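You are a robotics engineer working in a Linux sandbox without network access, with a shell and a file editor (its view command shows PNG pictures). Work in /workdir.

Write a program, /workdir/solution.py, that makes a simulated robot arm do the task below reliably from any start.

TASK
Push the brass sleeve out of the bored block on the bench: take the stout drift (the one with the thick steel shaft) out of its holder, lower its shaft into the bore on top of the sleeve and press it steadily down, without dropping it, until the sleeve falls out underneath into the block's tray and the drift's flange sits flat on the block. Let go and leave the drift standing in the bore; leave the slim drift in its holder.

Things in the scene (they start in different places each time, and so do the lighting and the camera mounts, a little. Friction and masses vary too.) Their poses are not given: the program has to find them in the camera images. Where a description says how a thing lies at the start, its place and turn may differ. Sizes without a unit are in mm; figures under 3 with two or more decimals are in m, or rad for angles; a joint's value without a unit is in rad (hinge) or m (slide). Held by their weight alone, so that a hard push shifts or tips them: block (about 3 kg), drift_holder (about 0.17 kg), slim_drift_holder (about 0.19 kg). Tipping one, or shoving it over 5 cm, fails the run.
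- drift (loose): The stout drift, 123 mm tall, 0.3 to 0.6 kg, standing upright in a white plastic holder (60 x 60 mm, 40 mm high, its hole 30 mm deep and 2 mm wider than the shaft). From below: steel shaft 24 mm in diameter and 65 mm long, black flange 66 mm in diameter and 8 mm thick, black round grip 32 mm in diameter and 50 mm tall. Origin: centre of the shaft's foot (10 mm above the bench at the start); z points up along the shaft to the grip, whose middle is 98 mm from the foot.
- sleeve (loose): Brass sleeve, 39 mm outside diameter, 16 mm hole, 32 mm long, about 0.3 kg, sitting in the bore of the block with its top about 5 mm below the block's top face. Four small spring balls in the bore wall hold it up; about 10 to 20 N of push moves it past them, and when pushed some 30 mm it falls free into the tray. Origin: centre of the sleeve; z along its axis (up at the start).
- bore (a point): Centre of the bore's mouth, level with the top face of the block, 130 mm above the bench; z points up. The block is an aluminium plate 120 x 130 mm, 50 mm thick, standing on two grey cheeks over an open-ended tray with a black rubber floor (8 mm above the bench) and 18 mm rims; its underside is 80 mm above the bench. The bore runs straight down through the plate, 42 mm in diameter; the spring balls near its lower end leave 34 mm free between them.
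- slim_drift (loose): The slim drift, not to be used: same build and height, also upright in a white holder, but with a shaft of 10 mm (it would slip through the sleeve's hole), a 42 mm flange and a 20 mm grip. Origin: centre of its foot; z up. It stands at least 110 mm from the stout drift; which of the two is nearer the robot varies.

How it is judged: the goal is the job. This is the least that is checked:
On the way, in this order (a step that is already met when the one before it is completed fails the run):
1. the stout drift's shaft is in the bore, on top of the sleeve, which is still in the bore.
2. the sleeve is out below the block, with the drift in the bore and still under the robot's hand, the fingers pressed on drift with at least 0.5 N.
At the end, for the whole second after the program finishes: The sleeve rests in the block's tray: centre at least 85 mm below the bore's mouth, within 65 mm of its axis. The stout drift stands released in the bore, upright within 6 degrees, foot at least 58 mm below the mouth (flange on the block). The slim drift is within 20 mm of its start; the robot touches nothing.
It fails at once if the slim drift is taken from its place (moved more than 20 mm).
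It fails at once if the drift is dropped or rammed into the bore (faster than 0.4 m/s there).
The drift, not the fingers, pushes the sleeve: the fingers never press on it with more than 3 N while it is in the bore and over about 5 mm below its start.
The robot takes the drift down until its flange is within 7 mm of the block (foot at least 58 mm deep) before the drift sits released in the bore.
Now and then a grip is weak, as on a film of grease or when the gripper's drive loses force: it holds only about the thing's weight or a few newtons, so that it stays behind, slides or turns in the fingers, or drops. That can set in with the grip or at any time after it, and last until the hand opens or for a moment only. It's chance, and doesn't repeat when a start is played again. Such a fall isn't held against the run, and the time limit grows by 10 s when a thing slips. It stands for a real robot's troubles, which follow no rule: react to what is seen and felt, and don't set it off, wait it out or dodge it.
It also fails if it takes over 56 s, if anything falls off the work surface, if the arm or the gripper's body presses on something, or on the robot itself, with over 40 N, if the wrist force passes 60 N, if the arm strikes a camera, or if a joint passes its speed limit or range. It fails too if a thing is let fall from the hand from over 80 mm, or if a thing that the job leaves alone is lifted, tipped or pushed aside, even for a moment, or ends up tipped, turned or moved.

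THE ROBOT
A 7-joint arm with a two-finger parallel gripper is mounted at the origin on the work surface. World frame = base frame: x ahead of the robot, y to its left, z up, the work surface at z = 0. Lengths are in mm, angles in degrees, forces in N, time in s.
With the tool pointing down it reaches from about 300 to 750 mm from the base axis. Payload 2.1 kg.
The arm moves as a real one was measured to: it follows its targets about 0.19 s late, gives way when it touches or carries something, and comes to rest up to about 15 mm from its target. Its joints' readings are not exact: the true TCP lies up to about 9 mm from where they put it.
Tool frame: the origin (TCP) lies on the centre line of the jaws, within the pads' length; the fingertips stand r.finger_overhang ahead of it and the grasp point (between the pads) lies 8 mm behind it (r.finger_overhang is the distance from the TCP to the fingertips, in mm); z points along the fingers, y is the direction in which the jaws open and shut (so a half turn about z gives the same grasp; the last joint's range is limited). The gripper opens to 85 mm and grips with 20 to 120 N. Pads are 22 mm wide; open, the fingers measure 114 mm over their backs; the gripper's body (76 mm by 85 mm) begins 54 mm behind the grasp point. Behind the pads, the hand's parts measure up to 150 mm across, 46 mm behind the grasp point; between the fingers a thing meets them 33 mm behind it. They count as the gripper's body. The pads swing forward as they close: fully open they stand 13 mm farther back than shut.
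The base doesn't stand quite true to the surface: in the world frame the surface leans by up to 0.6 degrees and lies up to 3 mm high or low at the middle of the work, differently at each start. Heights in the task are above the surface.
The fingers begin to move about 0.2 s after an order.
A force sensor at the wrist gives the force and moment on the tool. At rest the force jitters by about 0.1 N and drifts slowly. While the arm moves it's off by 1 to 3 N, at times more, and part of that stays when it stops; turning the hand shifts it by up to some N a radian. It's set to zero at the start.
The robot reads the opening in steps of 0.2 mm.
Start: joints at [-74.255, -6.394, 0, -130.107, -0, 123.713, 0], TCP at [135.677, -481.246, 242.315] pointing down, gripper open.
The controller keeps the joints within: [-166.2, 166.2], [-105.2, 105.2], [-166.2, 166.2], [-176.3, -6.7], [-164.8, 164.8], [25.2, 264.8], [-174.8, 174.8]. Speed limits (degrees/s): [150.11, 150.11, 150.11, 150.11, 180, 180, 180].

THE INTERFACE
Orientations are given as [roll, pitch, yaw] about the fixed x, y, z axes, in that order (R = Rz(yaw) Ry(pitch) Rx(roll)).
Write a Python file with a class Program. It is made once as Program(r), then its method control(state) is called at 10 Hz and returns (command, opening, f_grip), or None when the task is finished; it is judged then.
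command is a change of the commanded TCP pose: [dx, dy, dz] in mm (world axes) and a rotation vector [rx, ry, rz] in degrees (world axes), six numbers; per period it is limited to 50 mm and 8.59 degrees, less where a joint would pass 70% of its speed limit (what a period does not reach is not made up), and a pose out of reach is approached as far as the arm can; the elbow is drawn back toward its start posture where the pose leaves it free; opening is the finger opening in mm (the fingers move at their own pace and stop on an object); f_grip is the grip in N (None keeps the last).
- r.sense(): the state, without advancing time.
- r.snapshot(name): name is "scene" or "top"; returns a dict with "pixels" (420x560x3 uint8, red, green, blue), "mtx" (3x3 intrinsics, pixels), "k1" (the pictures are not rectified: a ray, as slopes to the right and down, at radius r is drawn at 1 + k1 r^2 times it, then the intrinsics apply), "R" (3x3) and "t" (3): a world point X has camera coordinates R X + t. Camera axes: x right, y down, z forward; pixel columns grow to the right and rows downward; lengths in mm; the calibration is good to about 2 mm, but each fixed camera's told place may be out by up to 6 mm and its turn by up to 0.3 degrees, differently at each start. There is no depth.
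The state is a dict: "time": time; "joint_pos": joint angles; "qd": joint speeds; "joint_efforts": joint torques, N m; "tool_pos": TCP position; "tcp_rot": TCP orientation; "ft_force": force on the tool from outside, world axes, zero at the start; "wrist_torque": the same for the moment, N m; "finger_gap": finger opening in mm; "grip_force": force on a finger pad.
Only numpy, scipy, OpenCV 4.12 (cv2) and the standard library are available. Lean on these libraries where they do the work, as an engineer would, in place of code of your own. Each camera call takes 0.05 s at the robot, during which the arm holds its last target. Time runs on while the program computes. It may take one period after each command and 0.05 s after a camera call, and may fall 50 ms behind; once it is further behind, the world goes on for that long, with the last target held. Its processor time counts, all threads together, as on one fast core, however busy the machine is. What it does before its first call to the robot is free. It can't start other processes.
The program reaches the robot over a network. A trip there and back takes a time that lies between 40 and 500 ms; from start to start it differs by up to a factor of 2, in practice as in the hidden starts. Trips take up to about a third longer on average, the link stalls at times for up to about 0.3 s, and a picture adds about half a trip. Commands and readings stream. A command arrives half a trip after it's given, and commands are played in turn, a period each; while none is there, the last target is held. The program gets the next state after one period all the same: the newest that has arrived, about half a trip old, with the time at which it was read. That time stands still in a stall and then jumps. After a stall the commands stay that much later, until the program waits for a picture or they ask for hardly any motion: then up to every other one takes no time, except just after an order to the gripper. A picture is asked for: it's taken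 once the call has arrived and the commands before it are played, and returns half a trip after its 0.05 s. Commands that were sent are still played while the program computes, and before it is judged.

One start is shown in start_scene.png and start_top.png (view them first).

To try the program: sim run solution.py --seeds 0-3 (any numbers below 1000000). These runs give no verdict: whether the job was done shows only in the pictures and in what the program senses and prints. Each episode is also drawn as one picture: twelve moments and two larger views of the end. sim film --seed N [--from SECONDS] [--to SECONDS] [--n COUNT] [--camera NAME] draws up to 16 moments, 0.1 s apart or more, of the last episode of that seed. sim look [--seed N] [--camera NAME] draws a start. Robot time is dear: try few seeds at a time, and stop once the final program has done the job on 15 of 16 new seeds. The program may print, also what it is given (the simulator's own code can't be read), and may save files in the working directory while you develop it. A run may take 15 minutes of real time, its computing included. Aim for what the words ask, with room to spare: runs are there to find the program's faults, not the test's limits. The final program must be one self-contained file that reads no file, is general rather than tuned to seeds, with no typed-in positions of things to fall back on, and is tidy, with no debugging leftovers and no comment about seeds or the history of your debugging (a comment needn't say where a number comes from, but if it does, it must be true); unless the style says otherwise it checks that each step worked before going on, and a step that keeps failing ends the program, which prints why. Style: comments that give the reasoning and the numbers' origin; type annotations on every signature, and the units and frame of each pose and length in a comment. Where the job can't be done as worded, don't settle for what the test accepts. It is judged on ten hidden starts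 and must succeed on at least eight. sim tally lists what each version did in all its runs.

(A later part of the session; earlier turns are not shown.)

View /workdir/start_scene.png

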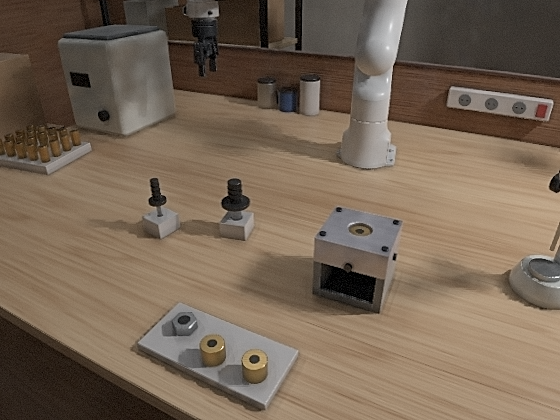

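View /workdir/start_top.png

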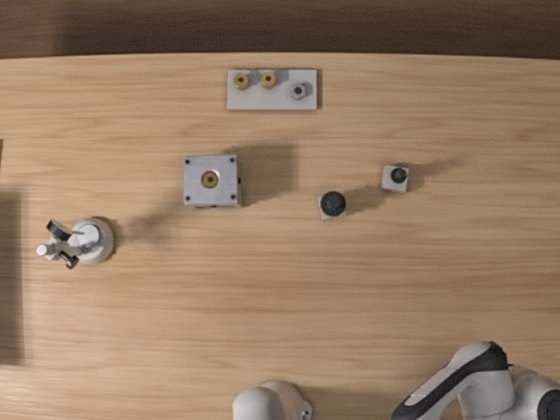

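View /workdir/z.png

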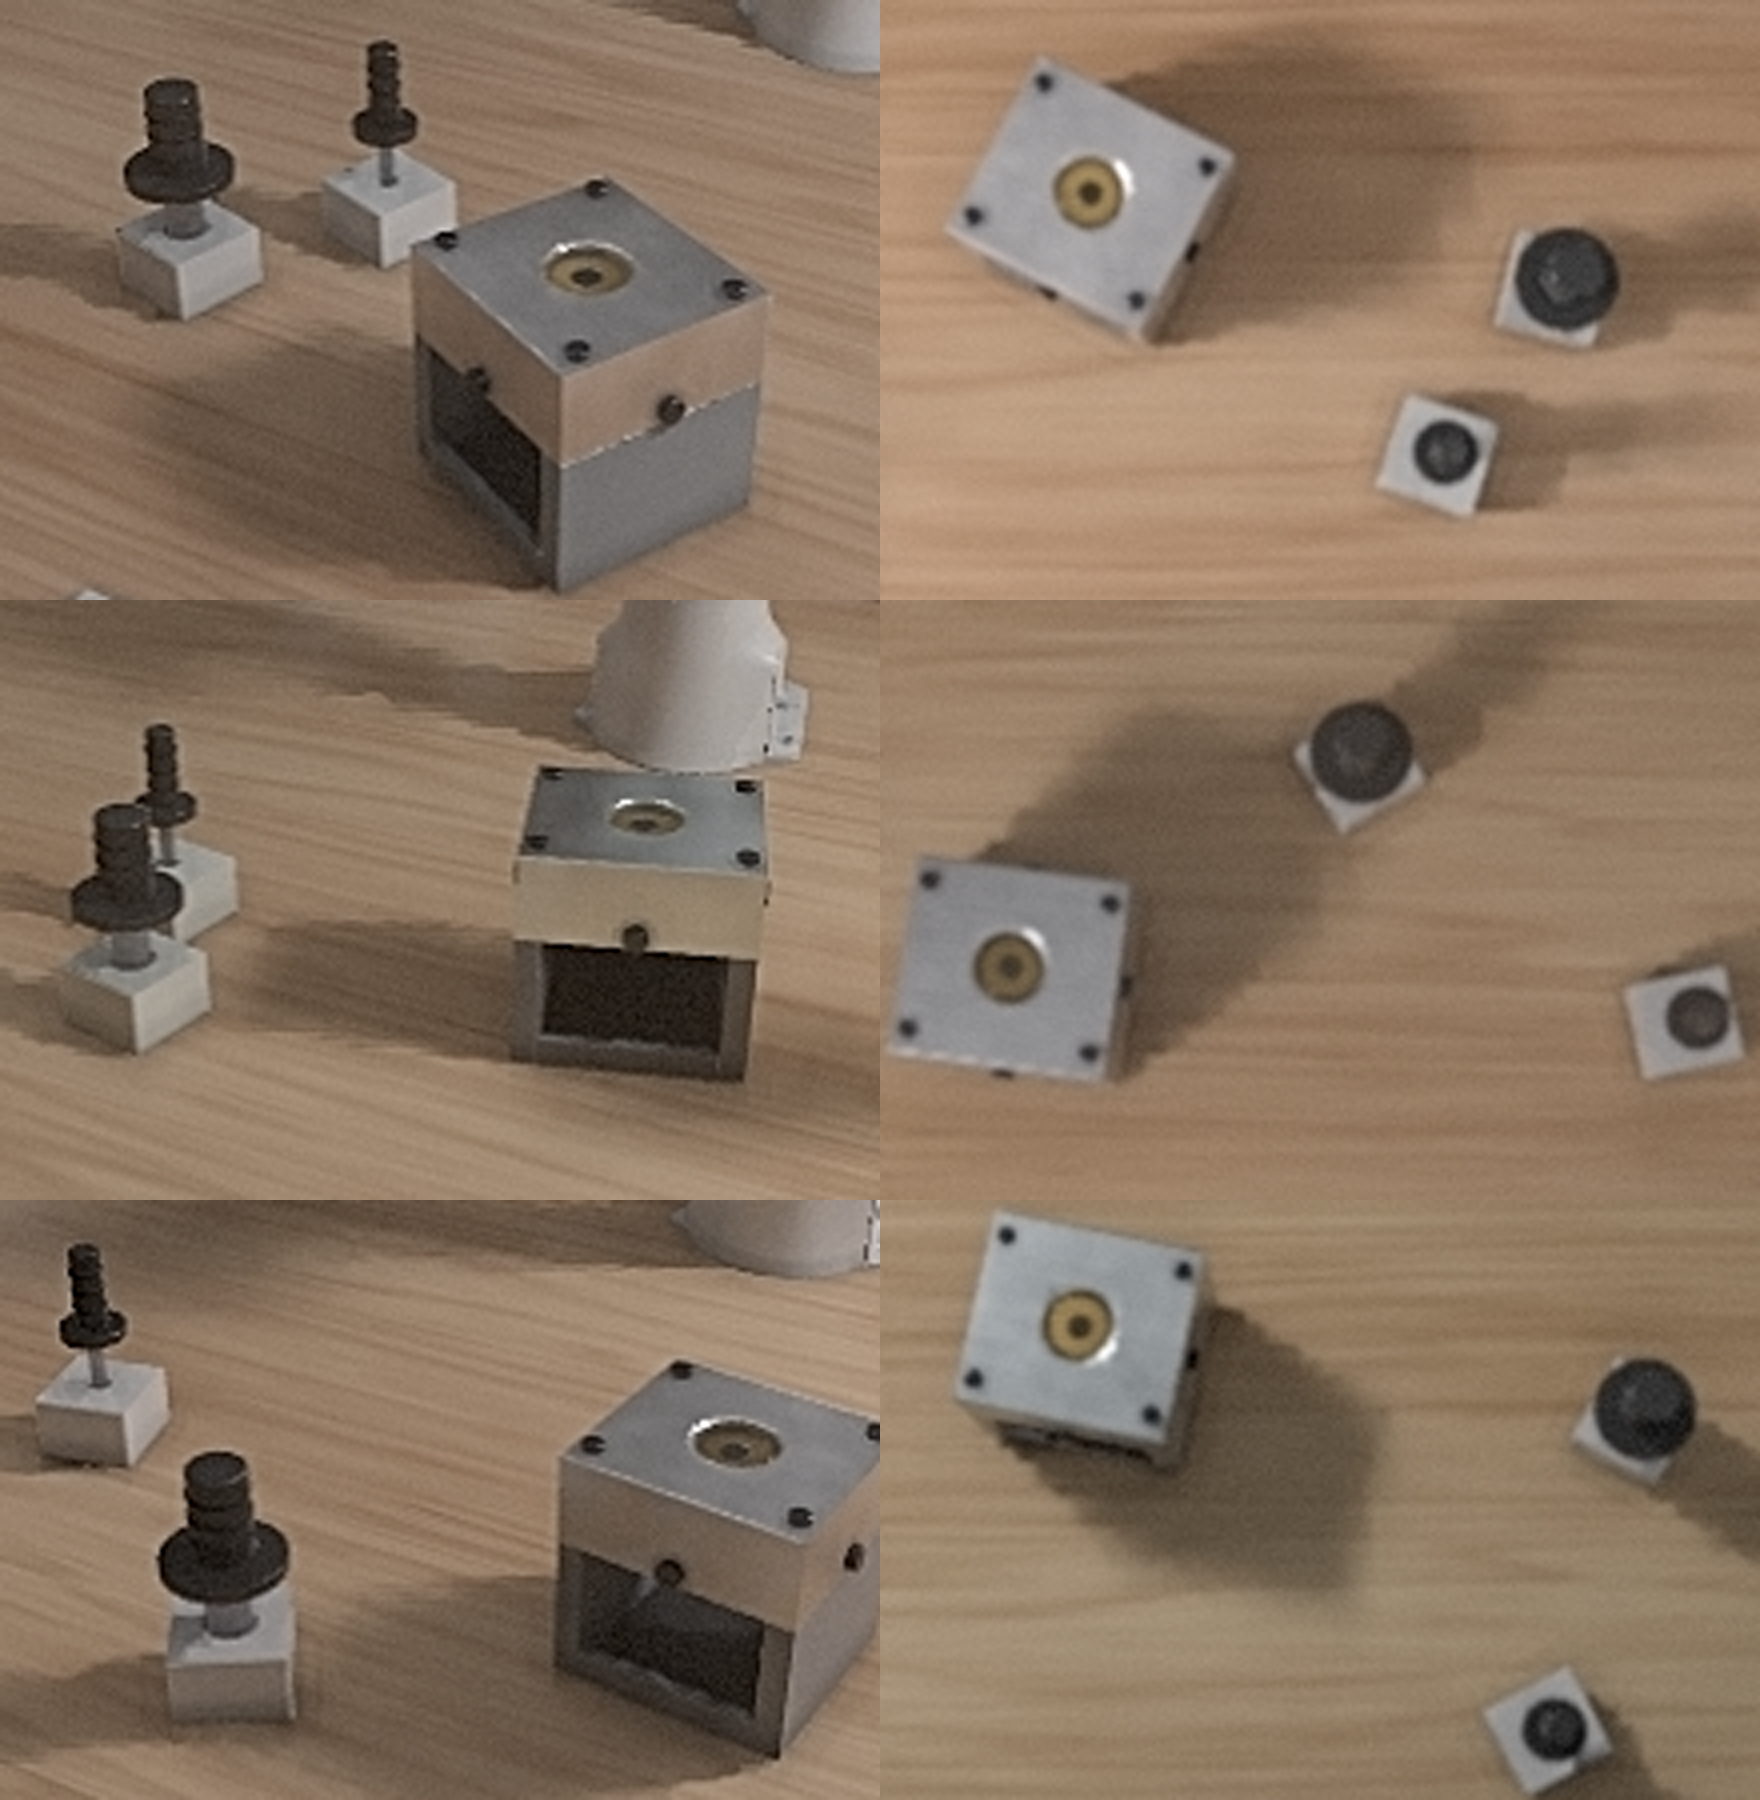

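```bash
cd /workdir; cat > t1.py <<'E'
import pickle,cv2,numpy as np
D=[pickle.load(open('data/g%d.pkl'%i,'rb')) for i in range(12)]
def proj(s,X):
    c=X@s['R'].T+s['t']; n=c[...,:2]/c[...,2:]; n=n*(1+s['k1']*(n**2).sum(-1,keepdims=True))
    return n*s['mtx'][0,0]+s['mtx'][:2,2]
def ortho(s,c,z,h,res):
    a=np.arange(-h,h+res/2,res); X,Y=np.meshgrid(c[0]+a,c[1]+a,indexing='ij')
    p=proj(s,np.stack([X,Y,0*X+z],-1)).astype('f4')
    return cv2.remap(s['pixels'],p,None,cv2.INTER_CUBIC),X,Y
out=[]
for d in D:
    o,X,Y=ortho(d['top'],(520,80),130,250,2)
    f=o.astype('f4'); b=(f[...,0]-f[...,2])/f.sum(-1)
    a=np.arange(-56,57,2); r=np.hypot(*np.meshgrid(a,a))
    k=((r>9)&(r<19))/((r>9)&(r<19)).sum()-2*((r>26)&(r<56))/((r>26)&(r<56)).sum()
    sc=cv2.filter2D(b,-1,k); i=np.unravel_index(sc.argmax(),sc.shape); c=X[i],Y[i]; print(c,sc.max())
    out.append(np.hstack([ortho(d[n],c,130,90,.7)[0] for n in('top','scene')])[...,::-1])
cv2.imwrite('z.png',np.vstack([np.hstack(out[i*3:i*3+3]) for i in range(4)]))
E
python3 t1.py
```

View /workdir/z.png

```text
(np.float64(592.0), np.float64(60.0)) 0.15491734
(np.float64(424.0), np.float64(228.0)) 0.1770992
(np.float64(458.0), np.float64(166.0)) 0.18948488
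(np.float64(534.0), np.float64(20.0)) 0.17460456
(np.float64(472.0), np.float64(130.0)) 0.16032834
(np.float64(648.0), np.float64(142.0)) 0.18849123
(np.float64(512.0), np.float64(130.0)) 0.14048357
(np.float64(622.0), np.float64(112.0)) 0.17668705
(np.float64(416.0), np.float64(98.0)) 0.18006426
(np.float64(680.0), np.float64(96.0)) 0.15042073
(np.float64(536.0), np.float64(58.0)) 0.16921936
(np.float64(420.0), np.float64(224.0)) 0.1594271
```

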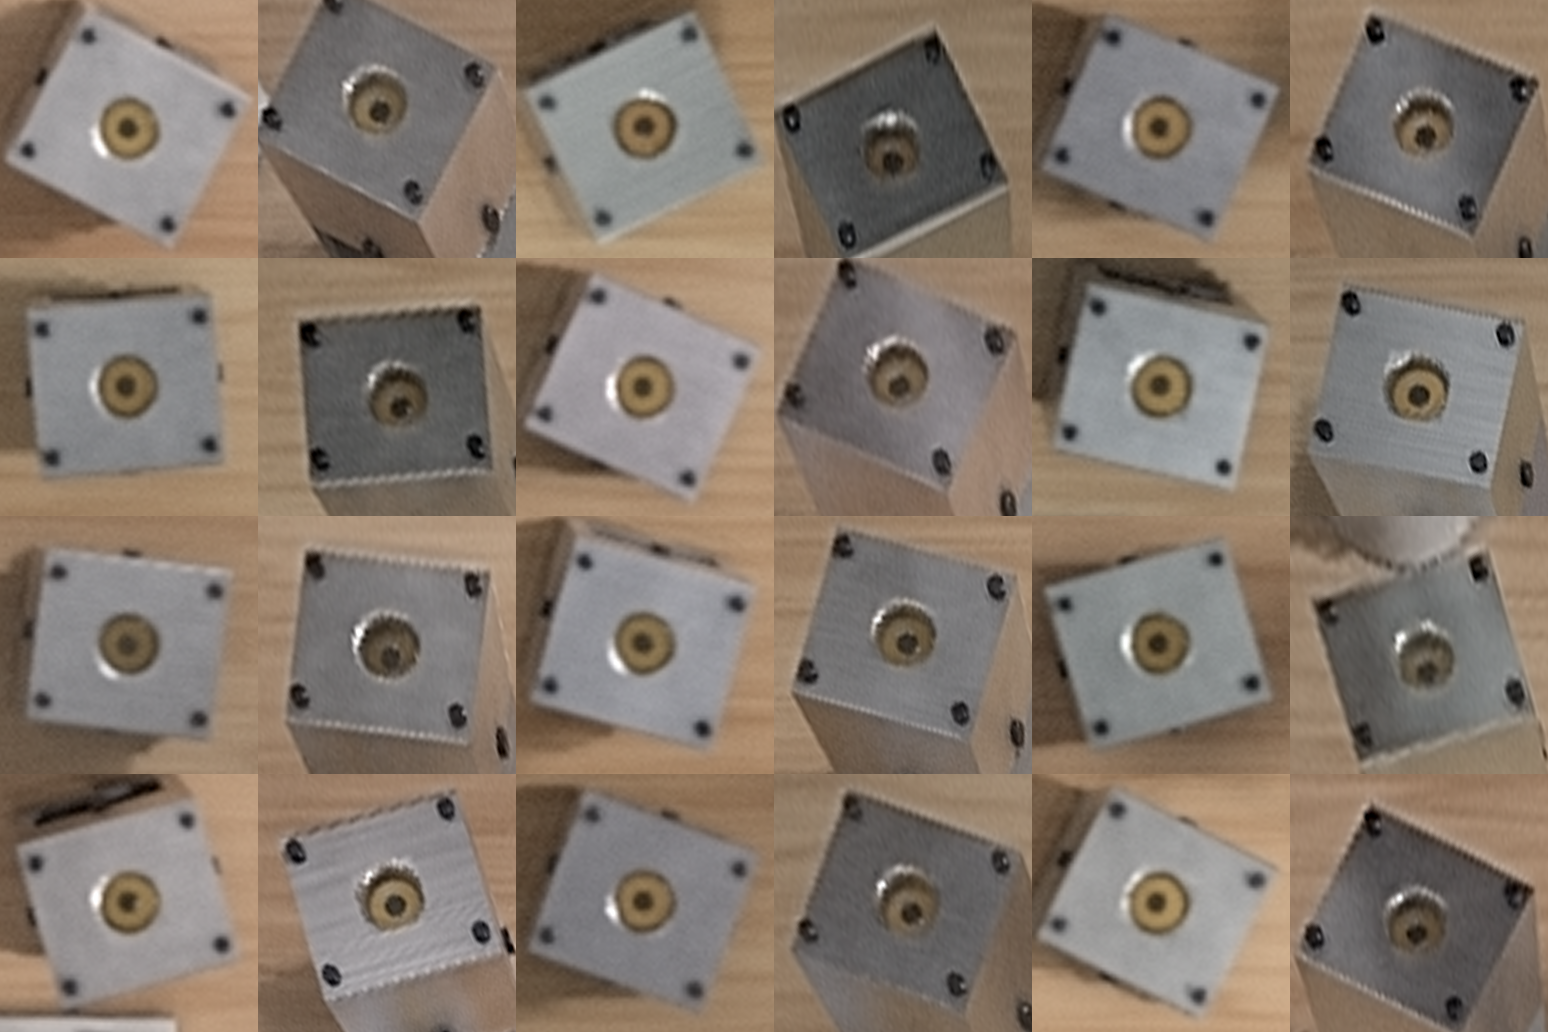

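```bash
cd /workdir; cat > vis.py <<'E'
from __future__ import annotations
from typing import Any, Generator, Optional
import cv2
import numpy as np
from scipy.spatial.transform import Rotation
cv2.setNumThreads(1)
Array = np.ndarray
UP = np.array([0.0, 0.0, 1.0])
FOOT_START=10.; SHAFT_LEN=65.; FLANGE_THICK=8.; FLANGE_RADIUS=33.; SLIM_FLANGE_RADIUS=21.; BORE_HEIGHT=130.
SCREWS=np.array([[45.,55.],[45,-55],[-45,55],[-45,-55]]); SCREW_RISE=2.
class View:
    def __init__(self, shot):
        self.rgb = shot["pixels"].astype(np.float32)
        self.mtx, self.k1, self.R, self.t = shot["mtx"], shot["k1"], shot["R"], shot["t"]
        self.eye = -self.R.T @ self.t
        self.light = np.log(cv2.GaussianBlur(self.rgb.mean(axis=2), (0, 0), 0.6) + 30.0)
    def project(self, points):
        cam = points @ self.R.T + self.t
        slope = cam[..., :2] / cam[..., 2:]
        slope = slope * (1 + self.k1 * (slope**2).sum(axis=-1, keepdims=True))
        return slope @ self.mtx[:2, :2].T + self.mtx[:2, 2]
    def at_height(self, pixel, z):
        s = cv2.undistortPoints(np.float64(pixel).reshape(1,1,2), self.mtx, np.array([self.k1,0,0,0])).ravel()
        ray = self.R.T @ np.append(s,1.)
        return self.eye + ray*(z-self.eye[2])/ray[2]
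    def ray(self, p):
        d=p-self.eye; return d/np.linalg.norm(d)
def sample(image, pixels):
    return cv2.remap(image, pixels.astype(np.float32), None, cv2.INTER_LINEAR, borderMode=cv2.BORDER_REPLICATE)
def grid(centre, half, step):
    a=np.arange(-half,half+step/2,step)
    x,y=np.meshgrid(a,a,indexing='ij'); return centre+np.stack([x,y,0*x],-1)
def circle(r,n=48):
    a=np.linspace(0,2*np.pi,n,endpoint=False); return r*np.stack([np.cos(a),np.sin(a),0*a],-1)
def ring(inner,outer,step):
    r=np.linalg.norm(grid(np.zeros(3),step*np.ceil(outer/step),step),axis=-1); m=(r>=inner)&(r<=outer); return (m/m.sum()).astype('f4')
def peaks(score,points,count,spacing):
    top=score==cv2.dilate(score,np.ones((spacing,spacing),'u1'))
    return points[top][np.argsort(-score[top])[:count]]
def match_outline(view,pixels,normals,reach):
    best=np.zeros(2)
    for half,step in ((reach,1.),(1.,.125)):
        shifts=best+grid(np.zeros(3),half,step).reshape(-1,3)[:,:2]
        at=pixels+shifts[:,None]
        st=sample(view.light,at+normals)-sample(view.light,at-normals)
        score=np.tanh(st/.5).mean(axis=1)
        best=shifts[score.argmax()]
    return best,float(score.max())
def find_flange(view,guess,radius,reach):
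    # guess: centre of the flange underside
    rim=circle(radius); out=rim/radius
    toward=-view.ray(guess); facing=out@toward
    pts=guess+rim+np.outer(facing<0,UP*FLANGE_THICK)
    px=view.project(pts)
    tan=view.project(pts+np.cross(UP,out))-px
    nor=tan[:,::-1]*[1,-1]; nor/=np.linalg.norm(nor,axis=1,keepdims=True)
    nor*=np.sign(((view.project(pts+out)-px)*nor).sum(1,keepdims=True))
    keep=facing>-0.6
    shift,score=match_outline(view,px[keep],nor[keep],reach)
    return view.at_height(view.project(guess)+shift,guess[2]),score
def find_screws(view,guess,yaws,reach):
    hat=cv2.morphologyEx(view.light,cv2.MORPH_BLACKHAT,cv2.getStructuringElement(cv2.MORPH_ELLIPSE,(11,11)))
    hat=cv2.GaussianBlur(hat,(0,0),1.2)
    for half,step in ((reach,2.),(2.,.25)):
        c=grid(guess,half,step).reshape(-1,3)
        offs=np.stack([Rotation.from_euler('z',y,degrees=True).apply(np.c_[SCREWS,[SCREW_RISE]*4]) for y in yaws]).reshape(-1,3)
        v=sample(hat,view.project(c[:,None]+offs)).reshape(len(c),-1,4)
        score=np.sqrt(np.maximum(v,0)).mean(-1)**2
        i,j=np.unravel_index(score.argmax(),score.shape)
        guess,yaw=c[i],yaws[j]; yaws=yaw+np.arange(-2,2.1,.5)
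    return guess,yaw,float(score.max())
def survey(top,scene):
    step=3.
    pts=grid(np.array([500.,0,BORE_HEIGHT]),420,step)
    rgb=sample(top.rgb,top.project(pts)); warm=(rgb[...,0]-rgb[...,2])/(rgb.sum(-1)+1)
    sc=cv2.filter2D(warm,-1,ring(9,19,step))-2*cv2.filter2D(warm,-1,ring(26,56,step))
    res=[]
    for c in peaks(sc,pts,3,15):
        a,yaw,s1=find_screws(top,c,np.arange(0,180,3.),4)
        b,_,s2=find_screws(scene,a,np.array([yaw]),36)
        res.append((min(s1,s2),a,b,yaw,s1,s2))
    res.sort(key=lambda r:-r[0]); out=[res]
    pts=grid(np.array([500.,0,FOOT_START+SHAFT_LEN]),420,step)
    l=sample(top.light,top.project(pts+UP*4))
    for R in (FLANGE_RADIUS,SLIM_FLANGE_RADIUS):
        sc=cv2.filter2D(l,-1,ring(R+1,R+8,step))-cv2.filter2D(l,-1,ring(R-8,R-1,step))
        res=[]
        for c in peaks(sc,pts,4,15):
            a,s1=find_flange(top,c,R,3); b,s2=find_flange(scene,a,R,12)
            res.append((min(s1,s2),a,b,0,s1,s2))
        res.sort(key=lambda r:-r[0]); out.append(res)
    return out
E
cat > t2.py <<'E'
import pickle,time
from vis import *
np.set_printoptions(precision=1,suppress=True)
for i in range(12):
    d=pickle.load(open('data/g%d.pkl'%i,'rb')); t=time.time()
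    o=survey(View(d['top']),View(d['scene'])); print(i,'%.2f'%(time.time()-t))
    for r in o: print('   ',r[0][1],r[0][2]-r[0][1],'%.0f %.2f %.2f | next %.2f (%.2f %.2f)'%(*r[0][3:],r[1][0],*r[1][4:]))
E
python3 t2.py
```

```text
0 0.49
    [593.2  59.  130. ] [-21.  -8.   0.] 152 0.50 0.55 | next 0.12 (0.13 0.12)
    [ 543.4 -230.7   75. ] [-17.1  -9.    0. ] 0 0.66 0.76 | next 0.24 (0.24 0.31)
    [ 437.3 -153.9   75. ] [-19.6  -9.9   0. ] 0 0.74 0.79 | next 0.31 (0.31 0.48)
1 0.49
    [422.  228.2 130. ] [13.8 -8.2  0. ] 26 0.42 0.47 | next 0.09 (0.18 0.09)
    [ 515.3 -238.4   75. ] [15.2 -3.6  0. ] 0 0.67 0.73 | next 0.21 (0.21 0.27)
    [ 571.  -139.5   75. ] [13.8 -4.9  0. ] 0 0.73 0.81 | next 0.36 (0.36 0.46)
2 0.28
    [456.5 164.5 130. ] [0.  3.2 0. ] 156 0.51 0.66 | next 0.11 (0.12 0.11)
    [ 531.4 -168.    75. ] [0.1 9.9 0. ] 0 0.68 0.80 | next 0.27 (0.27 0.35)
    [ 415.7 -184.4   75. ] [2.9 9.7 0. ] 0 0.75 0.81 | next 0.31 (0.31 0.57)
3 0.28
    [534.  17. 130.] [6.2 7.8 0. ] 4 0.52 0.70 | next 0.09 (0.09 0.11)
    [ 647.9 -245.4   75. ] [2.  8.1 0. ] 0 0.69 0.81 | next 0.24 (0.24 0.32)
    [ 476.6 -252.6   75. ] [ 7.   9.3 -0. ] 0 0.68 0.87 | next 0.31 (0.31 0.53)
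4 0.33
    [472.2 127.8 130. ] [-9.2 -3.   0. ] 156 0.48 0.53 | next 0.10 (0.10 0.11)
    [ 531.  -162.6   75. ] [-6.3 -7.3  0. ] 0 0.65 0.80 | next 0.23 (0.24 0.23)
    [ 638. -158.   75.] [-3.  -6.1  0. ] 0 0.72 0.65 | next 0.15 (0.53 0.15)
5 0.30
    [648.2 141.8 130. ] [ 0.5 -3.   0. ] 168 0.57 0.84 | next 0.12 (0.21 0.12)
    [ 599.  -205.3   75. ] [ 4.5 -2.3  0. ] 0 0.65 0.75 | next 0.27 (0.27 0.36)
    [ 400.7 -143.7   75. ] [ 1.7 -5.2  0. ] 0 0.76 0.86 | next 0.35 (0.35 0.44)
6 0.38
    [512.  129.5 130. ] [0.8 0.8 0. ] 174 0.46 0.65 | next 0.10 (0.10 0.10)
    [653.6 -81.   75. ] [1.1 0.7 0. ] 0 0.58 0.84 | next 0.21 (0.21 0.36)
    [ 489.3 -291.9   75. ] [ 1.3 -1.   0. ] 0 0.61 0.89 | next 0.26 (0.26 0.48)
7 0.43
    [622.5 111.  130. ] [-8.   0.5  0. ] 164 0.51 0.65 | next 0.14 (0.14 0.15)
    [ 539.8 -257.1   75. ] [-6.   2.9  0. ] 0 0.62 0.80 | next 0.26 (0.26 0.70)
    [ 554.7 -166.9   75. ] [-5.8  2.   0. ] 0 0.72 0.85 | next 0.28 (0.28 0.49)
8 0.42
    [414.8  96.  130. ] [10.8  4.2  0. ] 16 0.55 0.55 | next 0.09 (0.16 0.09)
    [ 544.4 -164.7   75. ] [5.7 6.  0. ] 0 0.67 0.74 | next 0.27 (0.27 0.39)
    [ 432.9 -210.6   75. ] [4.8 3.5 0. ] 0 0.74 0.59 | next 0.31 (0.31 0.43)
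9 0.43
    [679.8  95.5 130. ] [-3.8  2.2  0. ] 16 0.51 0.79 | next 0.16 (0.17 0.16)
    [ 682.4 -212.    75. ] [-6.2  5.   0. ] 0 0.68 0.75 | next 0.27 (0.27 0.37)
    [ 459.2 -219.7   75. ] [-5.4  2.6  0. ] 0 0.73 0.83 | next 0.38 (0.38 0.50)
10 0.37
    [535.8  55.8 130. ] [-0.8  3.8  0. ] 160 0.40 0.44 | next 0.10 (0.13 0.10)
    [ 388.3 -220.8   75. ] [1.  4.2 0. ] 0 0.51 0.77 | next 0.21 (0.21 0.34)
    [ 629.9 -176.7   75. ] [ 2.5  3.7 -0. ] 0 0.73 0.80 | next 0.28 (0.28 0.47)
11 0.41
    [419.5 220.5 130. ] [12.  -0.5  0. ] 153 0.45 0.58 | next 0.10 (0.12 0.10)
    [ 521.3 -177.6   75. ] [ 7.7 -0.7  0. ] 0 0.67 0.86 | next 0.21 (0.21 0.37)
    [ 617. -246.   75.] [ 7.7 -1.8  0. ] 0 0.70 0.85 | next 0.40 (0.40 0.52)
```

```bash
cd /workdir; cat vis.py > probe.py; cat >> probe.py <<'E'
import pickle,os
np.set_printoptions(precision=1,suppress=True,linewidth=200)
def rot(e): return Rotation.from_euler('xyz',e,degrees=True)
class Program:
    def __init__(s,r):
        s.r=r; s.g=s.run(); s.log=[]; s.shots=[]; s.op=85
    def control(s,st):
        s.st=st
        c=next(s.g,None)
        if c is None:
            pickle.dump((s.log,s.shots),open('data/p%d.pkl'%len(os.listdir('data')),'wb')); return None
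        s.log.append((st,s.p.copy(),s.R.as_euler('xyz',degrees=True)))
        return c,s.op,60
    def move(s,p,yaw,T,wait=15):
        p0=s.p.copy(); R1=rot([180,0,yaw]); rv=(R1*s.R.inv()).as_rotvec(degrees=True); n=int(T*10); u0=0
        for i in range(1,n+1):
            u=.5-.5*np.cos(np.pi*i/n); d=(p-p0)*(u-u0); w=rv*(u-u0); u0=u
            s.p=s.p+d; s.R=Rotation.from_rotvec(w,degrees=True)*s.R
            yield np.r_[d,w]
        for i in range(wait): yield np.zeros(6)
    def snap(s):
        s.shots.append(({n:s.r.snapshot(n) for n in('scene','top')},s.r.sense()))
    def run(s):
        top,scene=View(s.r.snapshot('top')),View(s.r.snapshot('scene'))
        o=survey(top,scene); d=(o[1][0][1]+o[1][0][2])/2; b=(o[0][0][1]+o[0][0][2])/2
        s.p=s.st['tool_pos'].copy(); s.R=rot(s.st['tcp_rot'])
        az=np.degrees(np.arctan2(*(scene.eye-d)[1::-1]))
        yield from s.move(d+[0,0,100],az-90,2.5); s.snap()
        for i in range(20):
            s.p=s.p+[.5,0,0]; yield np.array([.5,0,0,0,0,0])
        for i in range(20):
            s.p=s.p+[-.5,0,0]; yield np.array([-.5,0,0,0,0,0])
        yield from s.move(d+[0,0,100],az,2); s.snap()
        yield from s.move(d+[0,0,170],az-90,2,3)
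        yield from s.move(b+[0,0,130],az-90,2.5); s.snap()
        for i in range(40):
            s.p=s.p+[0,0,-1.5]; yield np.array([0,0,-1.5,0,0,0])
        for i in range(10): yield np.zeros(6)
E
sim run probe.py --seeds 0-1; ls data
cat > t3.py <<'E'
import pickle,numpy as np,cv2
np.set_printoptions(precision=1,suppress=True,linewidth=200)
log,sh=pickle.load(open('data/p12.pkl','rb'))
for st,p,e in log[::2]: print('%.2f'%st['time'],p,st['tool_pos']-p,(st['tcp_rot']-e+180)%360-180,st['ft_force'])
rows=[]
for f in (12,13):
    log,sh=pickle.load(open('data/p%d.pkl'%f,'rb'))
    for n in ('scene','top'):
        row=[]
        for s,st in sh:
            from vis import View
            u,v=View(s[n]).project(st['tool_pos']).astype(int); im=cv2.copyMakeBorder(s[n]['pixels'],80,80,80,80,0)
            row.append(cv2.resize(im[v+20:v+130,u+10:u+150,::-1],None,fx=4,fy=4,interpolation=cv2.INTER_CUBIC))
        rows.append(np.hstack(row))
cv2.imwrite('z.png',np.vstack(rows))
E
python3 t3.py
```

View /workdir/z.png

```text
seed 0: ran (25.95 s, 0.05 s of it while the program computed)
  peaks (forces smoothed over 0.04 s; joint_speed as a share of its limit): {'wrist_N': 0.72, 'joint_speed': 0.39}
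seed 1: ran (25.7 s, 0.12 s of it while the program computed)
  peaks (forces smoothed over 0.04 s; joint_speed as a share of its limit): {'wrist_N': 0.73, 'joint_speed': 0.39}
seed 0 drawn, picture: /workdir/pics/film_14_0.png
seed 1 drawn, picture: /workdir/pics/film_14_1.png
2 run
g0.pkl
g1.pkl
g10.pkl
g11.pkl
g2.pkl
g3.pkl
g4.pkl
g5.pkl
g6.pkl
g7.pkl
g8.pkl
g9.pkl
p12.pkl
p13.pkl
0.00 [ 137.1 -480.   240.9] [-1.5 -0.9  0.3] [-0.   0.  -0.1] [0. 0. 0.]
0.61 [ 149.2 -472.5  238.8] [-13.6  -8.5   2.3] [-0.   0.  -0.8] [-0.   0.1 -0.2]
0.82 [ 172.6 -457.9  234.8] [-35.7 -22.1   5.8] [-0.   0.1 -2.1] [-0.7  0.  -0.1]
1.02 [ 205.8 -437.3  229.2] [-56.6 -35.6   7.9] [-0.1  0.5 -2.9] [-0.6 -0.8  0.5]
1.22 [ 246.8 -411.8  222.2] [-71.2 -46.7   8.7] [-0.4  1.1 -3.6] [-0.5 -0.  -0.3]
1.42 [ 293.  -383.1  214.3] [-80.8 -54.5   9.8] [-0.5  1.2 -4.2] [ 0.7 -0.3 -0.1]
1.62 [ 341.4 -353.   206. ] [-86.4 -57.5  11.6] [-0.6  1.1 -4.6] [-1.3  1.5 -1.7]
1.82 [ 389.1 -323.3  197.9] [-88.9 -55.3  15.2] [-0.7  0.7 -4.6] [0.5 1.5 0.9]
2.02 [ 433.  -296.   190.4] [-88.  -48.8  16. ] [-0.7  0.3 -4.4] [-0.1  0.3 -0.5]
2.20 [ 470.4 -272.7  184. ] [-86.2 -42.9  14.5] [-0.3  0.3 -4.4] [ 1.1  1.6 -1.5]
2.42 [ 498.9 -255.   179.1] [-69.2 -30.7  11.9] [ 0.2  0.5 -3.4] [ 0.5 -0.8  0.7]
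2.62 [ 516.8 -243.9  176. ] [-51.3 -19.8   8.5] [ 0.2  0.5 -2.3] [1.2 0.8 1.6]
2.82 [ 522.9 -240.1  175. ] [-29.5  -7.4   4. ] [ 0.3  0.5 -1. ] [-0.  -0.   1.1]
3.00 [ 522.9 -240.1  175. ] [-12.2   2.6   0.4] [ 0.5  0.5 -0. ] [-0.1  0.3 -0.2]
3.21 [ 522.9 -240.1  175. ] [-4.4  5.4 -1.6] [0.6 0.4 0.3] [ 0.8  0.3 -0.7]
3.42 [ 522.9 -240.1  175. ] [-4.2  3.  -1.6] [0.4 0.3 0.2] [0.5 0.3 0.2]
3.61 [ 522.9 -240.1  175. ] [-4.3  2.2 -1.7] [0.3 0.2 0.2] [ 0.3  0.4 -0.1]
3.82 [ 522.9 -240.1  175. ] [-4.3  1.9 -1.9] [0.1 0.2 0.2] [ 0.5  0.4 -0.2]
4.01 [ 522.9 -240.1  175. ] [-4.4  1.5 -2.1] [-0.   0.1  0.2] [ 0.1  0.6 -0.2]
4.20 [ 522.9 -240.1  175. ] [-4.5  1.  -2.2] [-0.2  0.1  0.2] [ 0.2  0.3 -0.1]
4.42 [ 523.4 -240.1  175. ] [-5.1  0.5 -2.3] [-0.3 -0.   0.2] [0.3 0.3 0.1]
4.95 [ 524.4 -240.1  175. ] [-6.1  0.1 -2.5] [-0.5 -0.1  0.2] [ 0.1  0.3 -0.1]
5.17 [ 525.4 -240.1  175. ] [-6.9 -0.3 -2.1] [-0.6 -0.2  0.2] [0.1 0.3 0. ]
5.37 [ 526.4 -240.1  175. ] [-7.2 -0.4 -1.6] [-0.6 -0.3  0.2] [0.1 0.3 0. ]
5.56 [ 527.4 -240.1  175. ] [-7.5 -0.3 -1.2] [-0.6 -0.3  0.2] [0.5 0.3 0.1]
5.76 [ 528.4 -240.1  175. ] [-7.5 -0.4 -1.2] [-0.6 -0.4  0.2] [-0.   0.4 -0.1]
5.96 [ 529.4 -240.1  175. ] [-7.4 -0.4 -1.3] [-0.6 -0.4  0.2] [-0.1  0.3 -0.2]
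6.16 [ 530.4 -240.1  175. ] [-7.2 -0.4 -1.4] [-0.6 -0.4  0.2] [ 0.3  0.3 -0.2]
6.37 [ 531.4 -240.1  175. ] [-7.  -0.5 -1.4] [-0.6 -0.5  0.1] [-0.2  0.3 -0.3]
6.57 [ 532.4 -240.1  175. ] [-6.9 -0.5 -1.4] [-0.6 -0.5  0.1] [ 0.1  0.4 -0.1]
6.77 [ 532.4 -240.1  175. ] [-5.8 -0.6 -1.5] [-0.5 -0.6  0.1] [0.1 0.2 0.1]
6.96 [ 531.4 -240.1  175. ] [-3.7 -0.6 -1.5] [-0.5 -0.6  0.1] [-0.1  0.5  0.1]
7.16 [ 530.4 -240.1  175. ] [-2.5 -0.7 -1.7] [-0.5 -0.6  0.1] [ 0.1  0.4 -0.1]
7.37 [ 529.4 -240.1  175. ] [-1.7 -1.1 -1.7] [-0.5 -0.6 -0. ] [-0.   0.2  0.1]
7.56 [ 528.4 -240.1  175. ] [-0.9 -1.4 -1.8] [-0.6 -0.6 -0.1] [ 0.   0.2 -0. ]
7.77 [ 527.4 -240.1  175. ] [-0.  -1.7 -1.8] [-0.6 -0.6 -0.2] [0.2 0.2 0.2]
7.96 [ 526.4 -240.1  175. ] [ 0.8 -2.  -1.8] [-0.6 -0.6 -0.3] [ 0.3  0.3 -0. ]
8.17 [ 525.4 -240.1  175. ] [ 1.6 -2.4 -1.9] [-0.6 -0.6 -0.3] [0.3 0.2 0.1]
8.36 [ 524.4 -240.1  175. ] [ 2.5 -2.7 -1.9] [-0.6 -0.6 -0.4] [ 0.2  0.2 -0. ]
8.56 [ 523.4 -240.1  175. ] [ 3.3 -3.  -1.9] [-0.6 -0.6 -0.4] [ 0.1  0.3 -0. ]
8.76 [ 522.9 -240.1  175. ] [ 3.5 -3.3 -2.1] [-0.6 -0.6 -1. ] [0.3 0.3 0.1]
8.97 [ 522.9 -240.1  175. ] [ 2.8 -3.5 -2.7] [-0.6 -0.5 -5.3] [0.1 0.2 0. ]
9.16 [ 522.9 -240.1  175. ] [ 2.5 -3.5 -2.9] [ -0.7  -0.4 -12.3] [0.2 0.3 0.2]
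9.36 [ 522.9 -240.1  175. ] [ 2.5 -3.5 -2.9] [ -0.7  -0.4 -19. ] [ 0.  -0.1  0.1]
9.57 [ 522.9 -240.1  175. ] [ 2.5 -3.5 -2.9] [ -0.8  -0.3 -23.5] [0.4 0.9 0.6]
9.77 [ 522.9 -240.1  175. ] [ 2.5 -3.4 -2.9] [ -0.8  -0.1 -26.2] [0.4 0.5 0.8]
9.97 [ 522.9 -240.1  175. ] [ 2.9 -2.5 -2.9] [ -0.7   0.  -26.3] [-0.2  0.8 -0.8]
10.16 [ 522.9 -240.1  175. ] [ 3.1 -2.2 -2.8] [ -0.6   0.1 -24.5] [-0.2  0.8  0.8]
10.36 [ 522.9 -240.1  175. ] [ 3.2 -2.1 -2.7] [ -0.4   0.2 -19.8] [0.9 0.6 0.5]
10.55 [ 522.9 -240.1  175. ] [ 3.3 -2.  -2.6] [ -0.3   0.2 -13.5] [ 0.   0.1 -0.5]
10.77 [ 522.9 -240.1  175. ] [ 3.3 -1.9 -2.6] [-0.3  0.2 -5.6] [-0.4  1.4 -0.3]
10.97 [ 522.9 -240.1  175. ] [ 3.3 -1.9 -2.6] [-0.3  0.2 -1.7] [0.  1.1 0.4]
11.16 [ 522.9 -240.1  175. ] [ 3.3 -1.9 -2.6] [-0.3  0.2 -0.8] [ 0.1  1.  -0.2]
11.37 [ 522.9 -240.1  175. ] [ 3.3 -1.9 -2.6] [-0.3  0.2 -0.6] [0.1 1.  0. ]
11.57 [ 522.9 -240.1  175. ] [ 3.3 -1.9 -2.7] [-0.3  0.2 -0.6] [ 0.   0.9 -0.2]
11.75 [ 522.9 -240.1  175. ] [ 3.3 -1.9 -2.7] [-0.3  0.2 -0.5] [ 0.1  1.1 -0. ]
11.97 [ 522.9 -240.1  175. ] [ 3.  -2.4 -2.7] [-0.3  0.2 -0.5] [0.2 0.7 0. ]
12.16 [ 522.9 -240.1  175. ] [ 2.8 -2.9 -2.7] [-0.3  0.3 -0.5] [ 0.1  1.  -0. ]
12.71 [ 522.9 -240.1  176.7] [ 2.8 -2.8 -4.5] [-0.3  0.3  1.7] [0.  0.9 0.3]
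12.91 [ 522.9 -240.1  181.7] [ 2.7 -2.9 -9.5] [-0.3  0.3  8. ] [0.2 1.1 0.1]
13.10 [ 522.9 -240.1  189.4] [  2.3  -3.6 -17.3] [-0.2  0.1 15.7] [-0.2  1.5  0.1]
13.31 [ 522.9 -240.1  199.2] [  2.8  -4.1 -24.8] [-0.4 -0.  21.3] [ 0.9  1.8 -0.5]
13.51 [ 522.9 -240.1  210. ] [  3.1  -4.  -28.2] [-0.6 -0.2 25.2] [-0.1  0.9 -0.3]
13.70 [ 522.9 -240.1  220.8] [  3.   -4.1 -28.9] [-0.7 -0.4 27.4] [ 0.1  0.3 -1.3]
13.91 [ 522.9 -240.1  230.6] [  2.9  -4.3 -26.9] [-0.7 -0.5 25.7] [ 0.8  0.3 -0.2]
14.10 [ 522.9 -240.1  238.3] [  2.9  -4.4 -24.2] [-0.7 -0.7 22.6] [0.4 0.8 0.5]
14.31 [ 522.9 -240.1  243.3] [  2.8  -4.5 -19.2] [-0.6 -0.8 16.4] [0.3 0.1 0. ]
14.51 [ 522.9 -240.1  245. ] [  2.8  -4.5 -13.5] [-0.5 -0.9  9.2] [-0.1  1.1 -0.8]
14.71 [ 522.9 -240.1  245. ] [ 2.8 -4.5 -9.1] [-0.4 -0.9  3.4] [0.2 0.5 0.1]
14.91 [ 522.5 -238.3  245.1] [ 3.1 -6.3 -8. ] [-0.4 -0.9  1.3] [0.3 0.2 0.1]
15.11 [ 519.6 -223.8  245.5] [  6.  -20.7  -8.5] [-0.4 -0.9  0.9] [ 0.2  0.1 -0.2]
15.31 [ 513.9 -195.8  246.4] [ 11.9 -47.1  -9.1] [-0.4 -0.9  0.8] [-0.1 -0.  -0.7]
15.51 [ 505.9 -155.9  247.7] [ 20.8 -73.5  -9.2] [-0.4 -0.7  0.7] [0.8 0.1 0.2]
15.70 [ 495.9 -106.8  249.3] [ 27.6 -93.   -9.7] [-0.4 -0.4  0.7] [-0.2 -0.3 -1.4]
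15.91 [484.7 -51.5 251.1] [  32.  -114.4   -9. ] [-0.6 -0.1  0.8] [ 0.5 -0.9 -0.3]
16.11 [473.    6.6 253. ] [  34.8 -125.4   -9.1] [-0.7  0.2  0.8] [-1.2 -1.5 -1.3]
16.31 [461.4  63.7 254.8] [  35.4 -124.1   -8.4] [-0.8  0.2  1. ] [0.9 1.7 0.1]
16.51 [450.8 116.4 256.5] [  33.1 -116.9   -7.6] [-0.7  0.1  1. ] [-1.1 -0.6 -1.3]
16.71 [441.7 161.2 258. ] [  29.  -103.8   -6.9] [-0.6 -0.1  1. ] [-0.   0.4 -0.3]
16.90 [434.8 195.4 259.1] [ 24.3 -87.   -6.5] [-0.4 -0.3  1. ] [ 1.   0.  -0.2]
17.09 [430.5 216.8 259.8] [ 16.4 -65.5  -7.5] [-0.5 -0.5  1. ] [ 0.1  0.8 -0.4]
17.30 [429.  224.1 260. ] [  6.5 -37.8  -6.2] [-0.3 -0.8  0.9] [ 0.6  0.1 -0.5]
17.51 [429.  224.1 260. ] [  0.3 -14.8  -3. ] [ 0.1 -0.9  0.8] [ 0.3  0.4 -0.4]
17.70 [429.  224.1 260. ] [-2.  -4.5 -2.9] [ 0.2 -0.8  0.7] [ 0.4  1.2 -0.4]
17.91 [429.  224.1 260. ] [-1.9 -3.1 -3.6] [ 0.2 -0.5  0.6] [ 0.4  0.4 -0.1]
18.11 [429.  224.1 260. ] [-1.6 -3.4 -3.6] [ 0.3 -0.2  0.5] [0.4 0.3 0. ]
18.31 [429.  224.1 260. ] [-2.  -2.5 -3.5] [0.3 0.  0.4] [ 0.4  0.2 -0.1]
18.50 [429.  224.1 260. ] [-2.4 -1.7 -3.3] [0.4 0.2 0.4] [0.1 0.2 0.2]
18.70 [429.  224.1 260. ] [-2.6 -1.5 -3.3] [0.4 0.3 0.3] [0.3 0.1 0.1]
18.91 [429.  224.1 258.5] [-2.6 -1.4 -1.9] [0.4 0.3 0.3] [ 0.3  0.  -0.1]
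19.51 [429.  224.1 255.5] [-2.8 -1.3  1.1] [0.4 0.4 0.3] [0.3 0.1 0. ]
19.71 [429.  224.1 252.5] [-2.9 -1.5  3. ] [0.3 0.4 0.3] [-0.1 -0.2  0.2]
19.91 [429.  224.1 249.5] [-3.3 -1.6  3.6] [-0.   0.5  0.3] [0.3 0.2 0. ]
20.11 [429.  224.1 246.5] [-3.7 -1.7  4.1] [-0.3  0.6  0.3] [ 0.   0.4 -0.1]
20.31 [429.  224.1 243.5] [-4.1 -1.9  4.8] [-0.6  0.7  0.3] [ 0.2  0.2 -0.2]
20.51 [429.  224.1 240.5] [-4.3 -2.   5.5] [-0.8  0.7  0.3] [0.5 0.3 0.1]
20.71 [429.  224.1 237.5] [-3.6 -1.6  6.2] [-0.8  0.8  0.3] [0.5 0.1 0.3]
20.89 [429.  224.1 234.5] [-3.2 -1.4  6.5] [-0.9  0.8  0.3] [-0.1 -0.4 -0. ]
21.11 [429.  224.1 231.5] [-3.1 -1.4  6.2] [-0.9  0.8  0.3] [0.3 0.3 0.1]
21.31 [429.  224.1 228.5] [-3.2 -1.4  6.2] [-0.9  0.8  0.3] [ 0.2  0.3 -0. ]
21.51 [429.  224.1 225.5] [-3.2 -1.4  6.2] [-0.9  0.8  0.3] [ 0.   0.3 -0.3]
21.70 [429.  224.1 222.5] [-3.1 -1.4  6.4] [-0.9  0.8  0.3] [0.3 0.2 0.4]
21.90 [429.  224.1 219.5] [-3.1 -1.4  6.4] [-0.9  0.8  0.3] [-0.1  0.   0.3]
22.11 [429.  224.1 216.5] [-3.1 -1.4  6.3] [-0.9  0.8  0.3] [ 0.5  0.6 -0. ]
22.31 [429.  224.1 213.5] [-3.1 -1.4  6.3] [-0.9  0.8  0.3] [ 0.5  0.1 -0. ]
22.51 [429.  224.1 210.5] [-3.1 -1.4  6.3] [-0.9  0.8  0.3] [ 0.2 -0.1  0.3]
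22.71 [429.  224.1 207.5] [-3.1 -1.4  6.3] [-0.9  0.8  0.3] [ 0.1 -0.   0.2]
22.91 [429.  224.1 204.5] [-3.1 -1.4  6.3] [-0.9  0.8  0.3] [0.5 0.3 0.2]
23.11 [429.  224.1 201.5] [-3.1 -1.4  6.3] [-0.9  0.8  0.3] [-0.   0.5 -0.3]
23.31 [429.  224.1 200. ] [-3.1 -1.4  4.8] [-0.9  0.8  0.3] [0.3 0.2 0.3]
23.50 [429.  224.1 200. ] [-3.1 -1.4  2. ] [-0.9  0.8  0.3] [ 0.2 -0.  -0.2]
23.71 [429.  224.1 200. ] [-3.1 -1.4  0.4] [-0.9  0.8  0.3] [ 0.4  0.2 -0. ]
23.90 [429.  224.1 200. ] [-3.  -1.4  0.4] [-0.9  0.8  0.3] [0.3 0.2 0.1]
24.11 [429.  224.1 200. ] [-3.  -1.4  0.4] [-0.9  0.8  0.3] [0.3 0.3 0.1]
```

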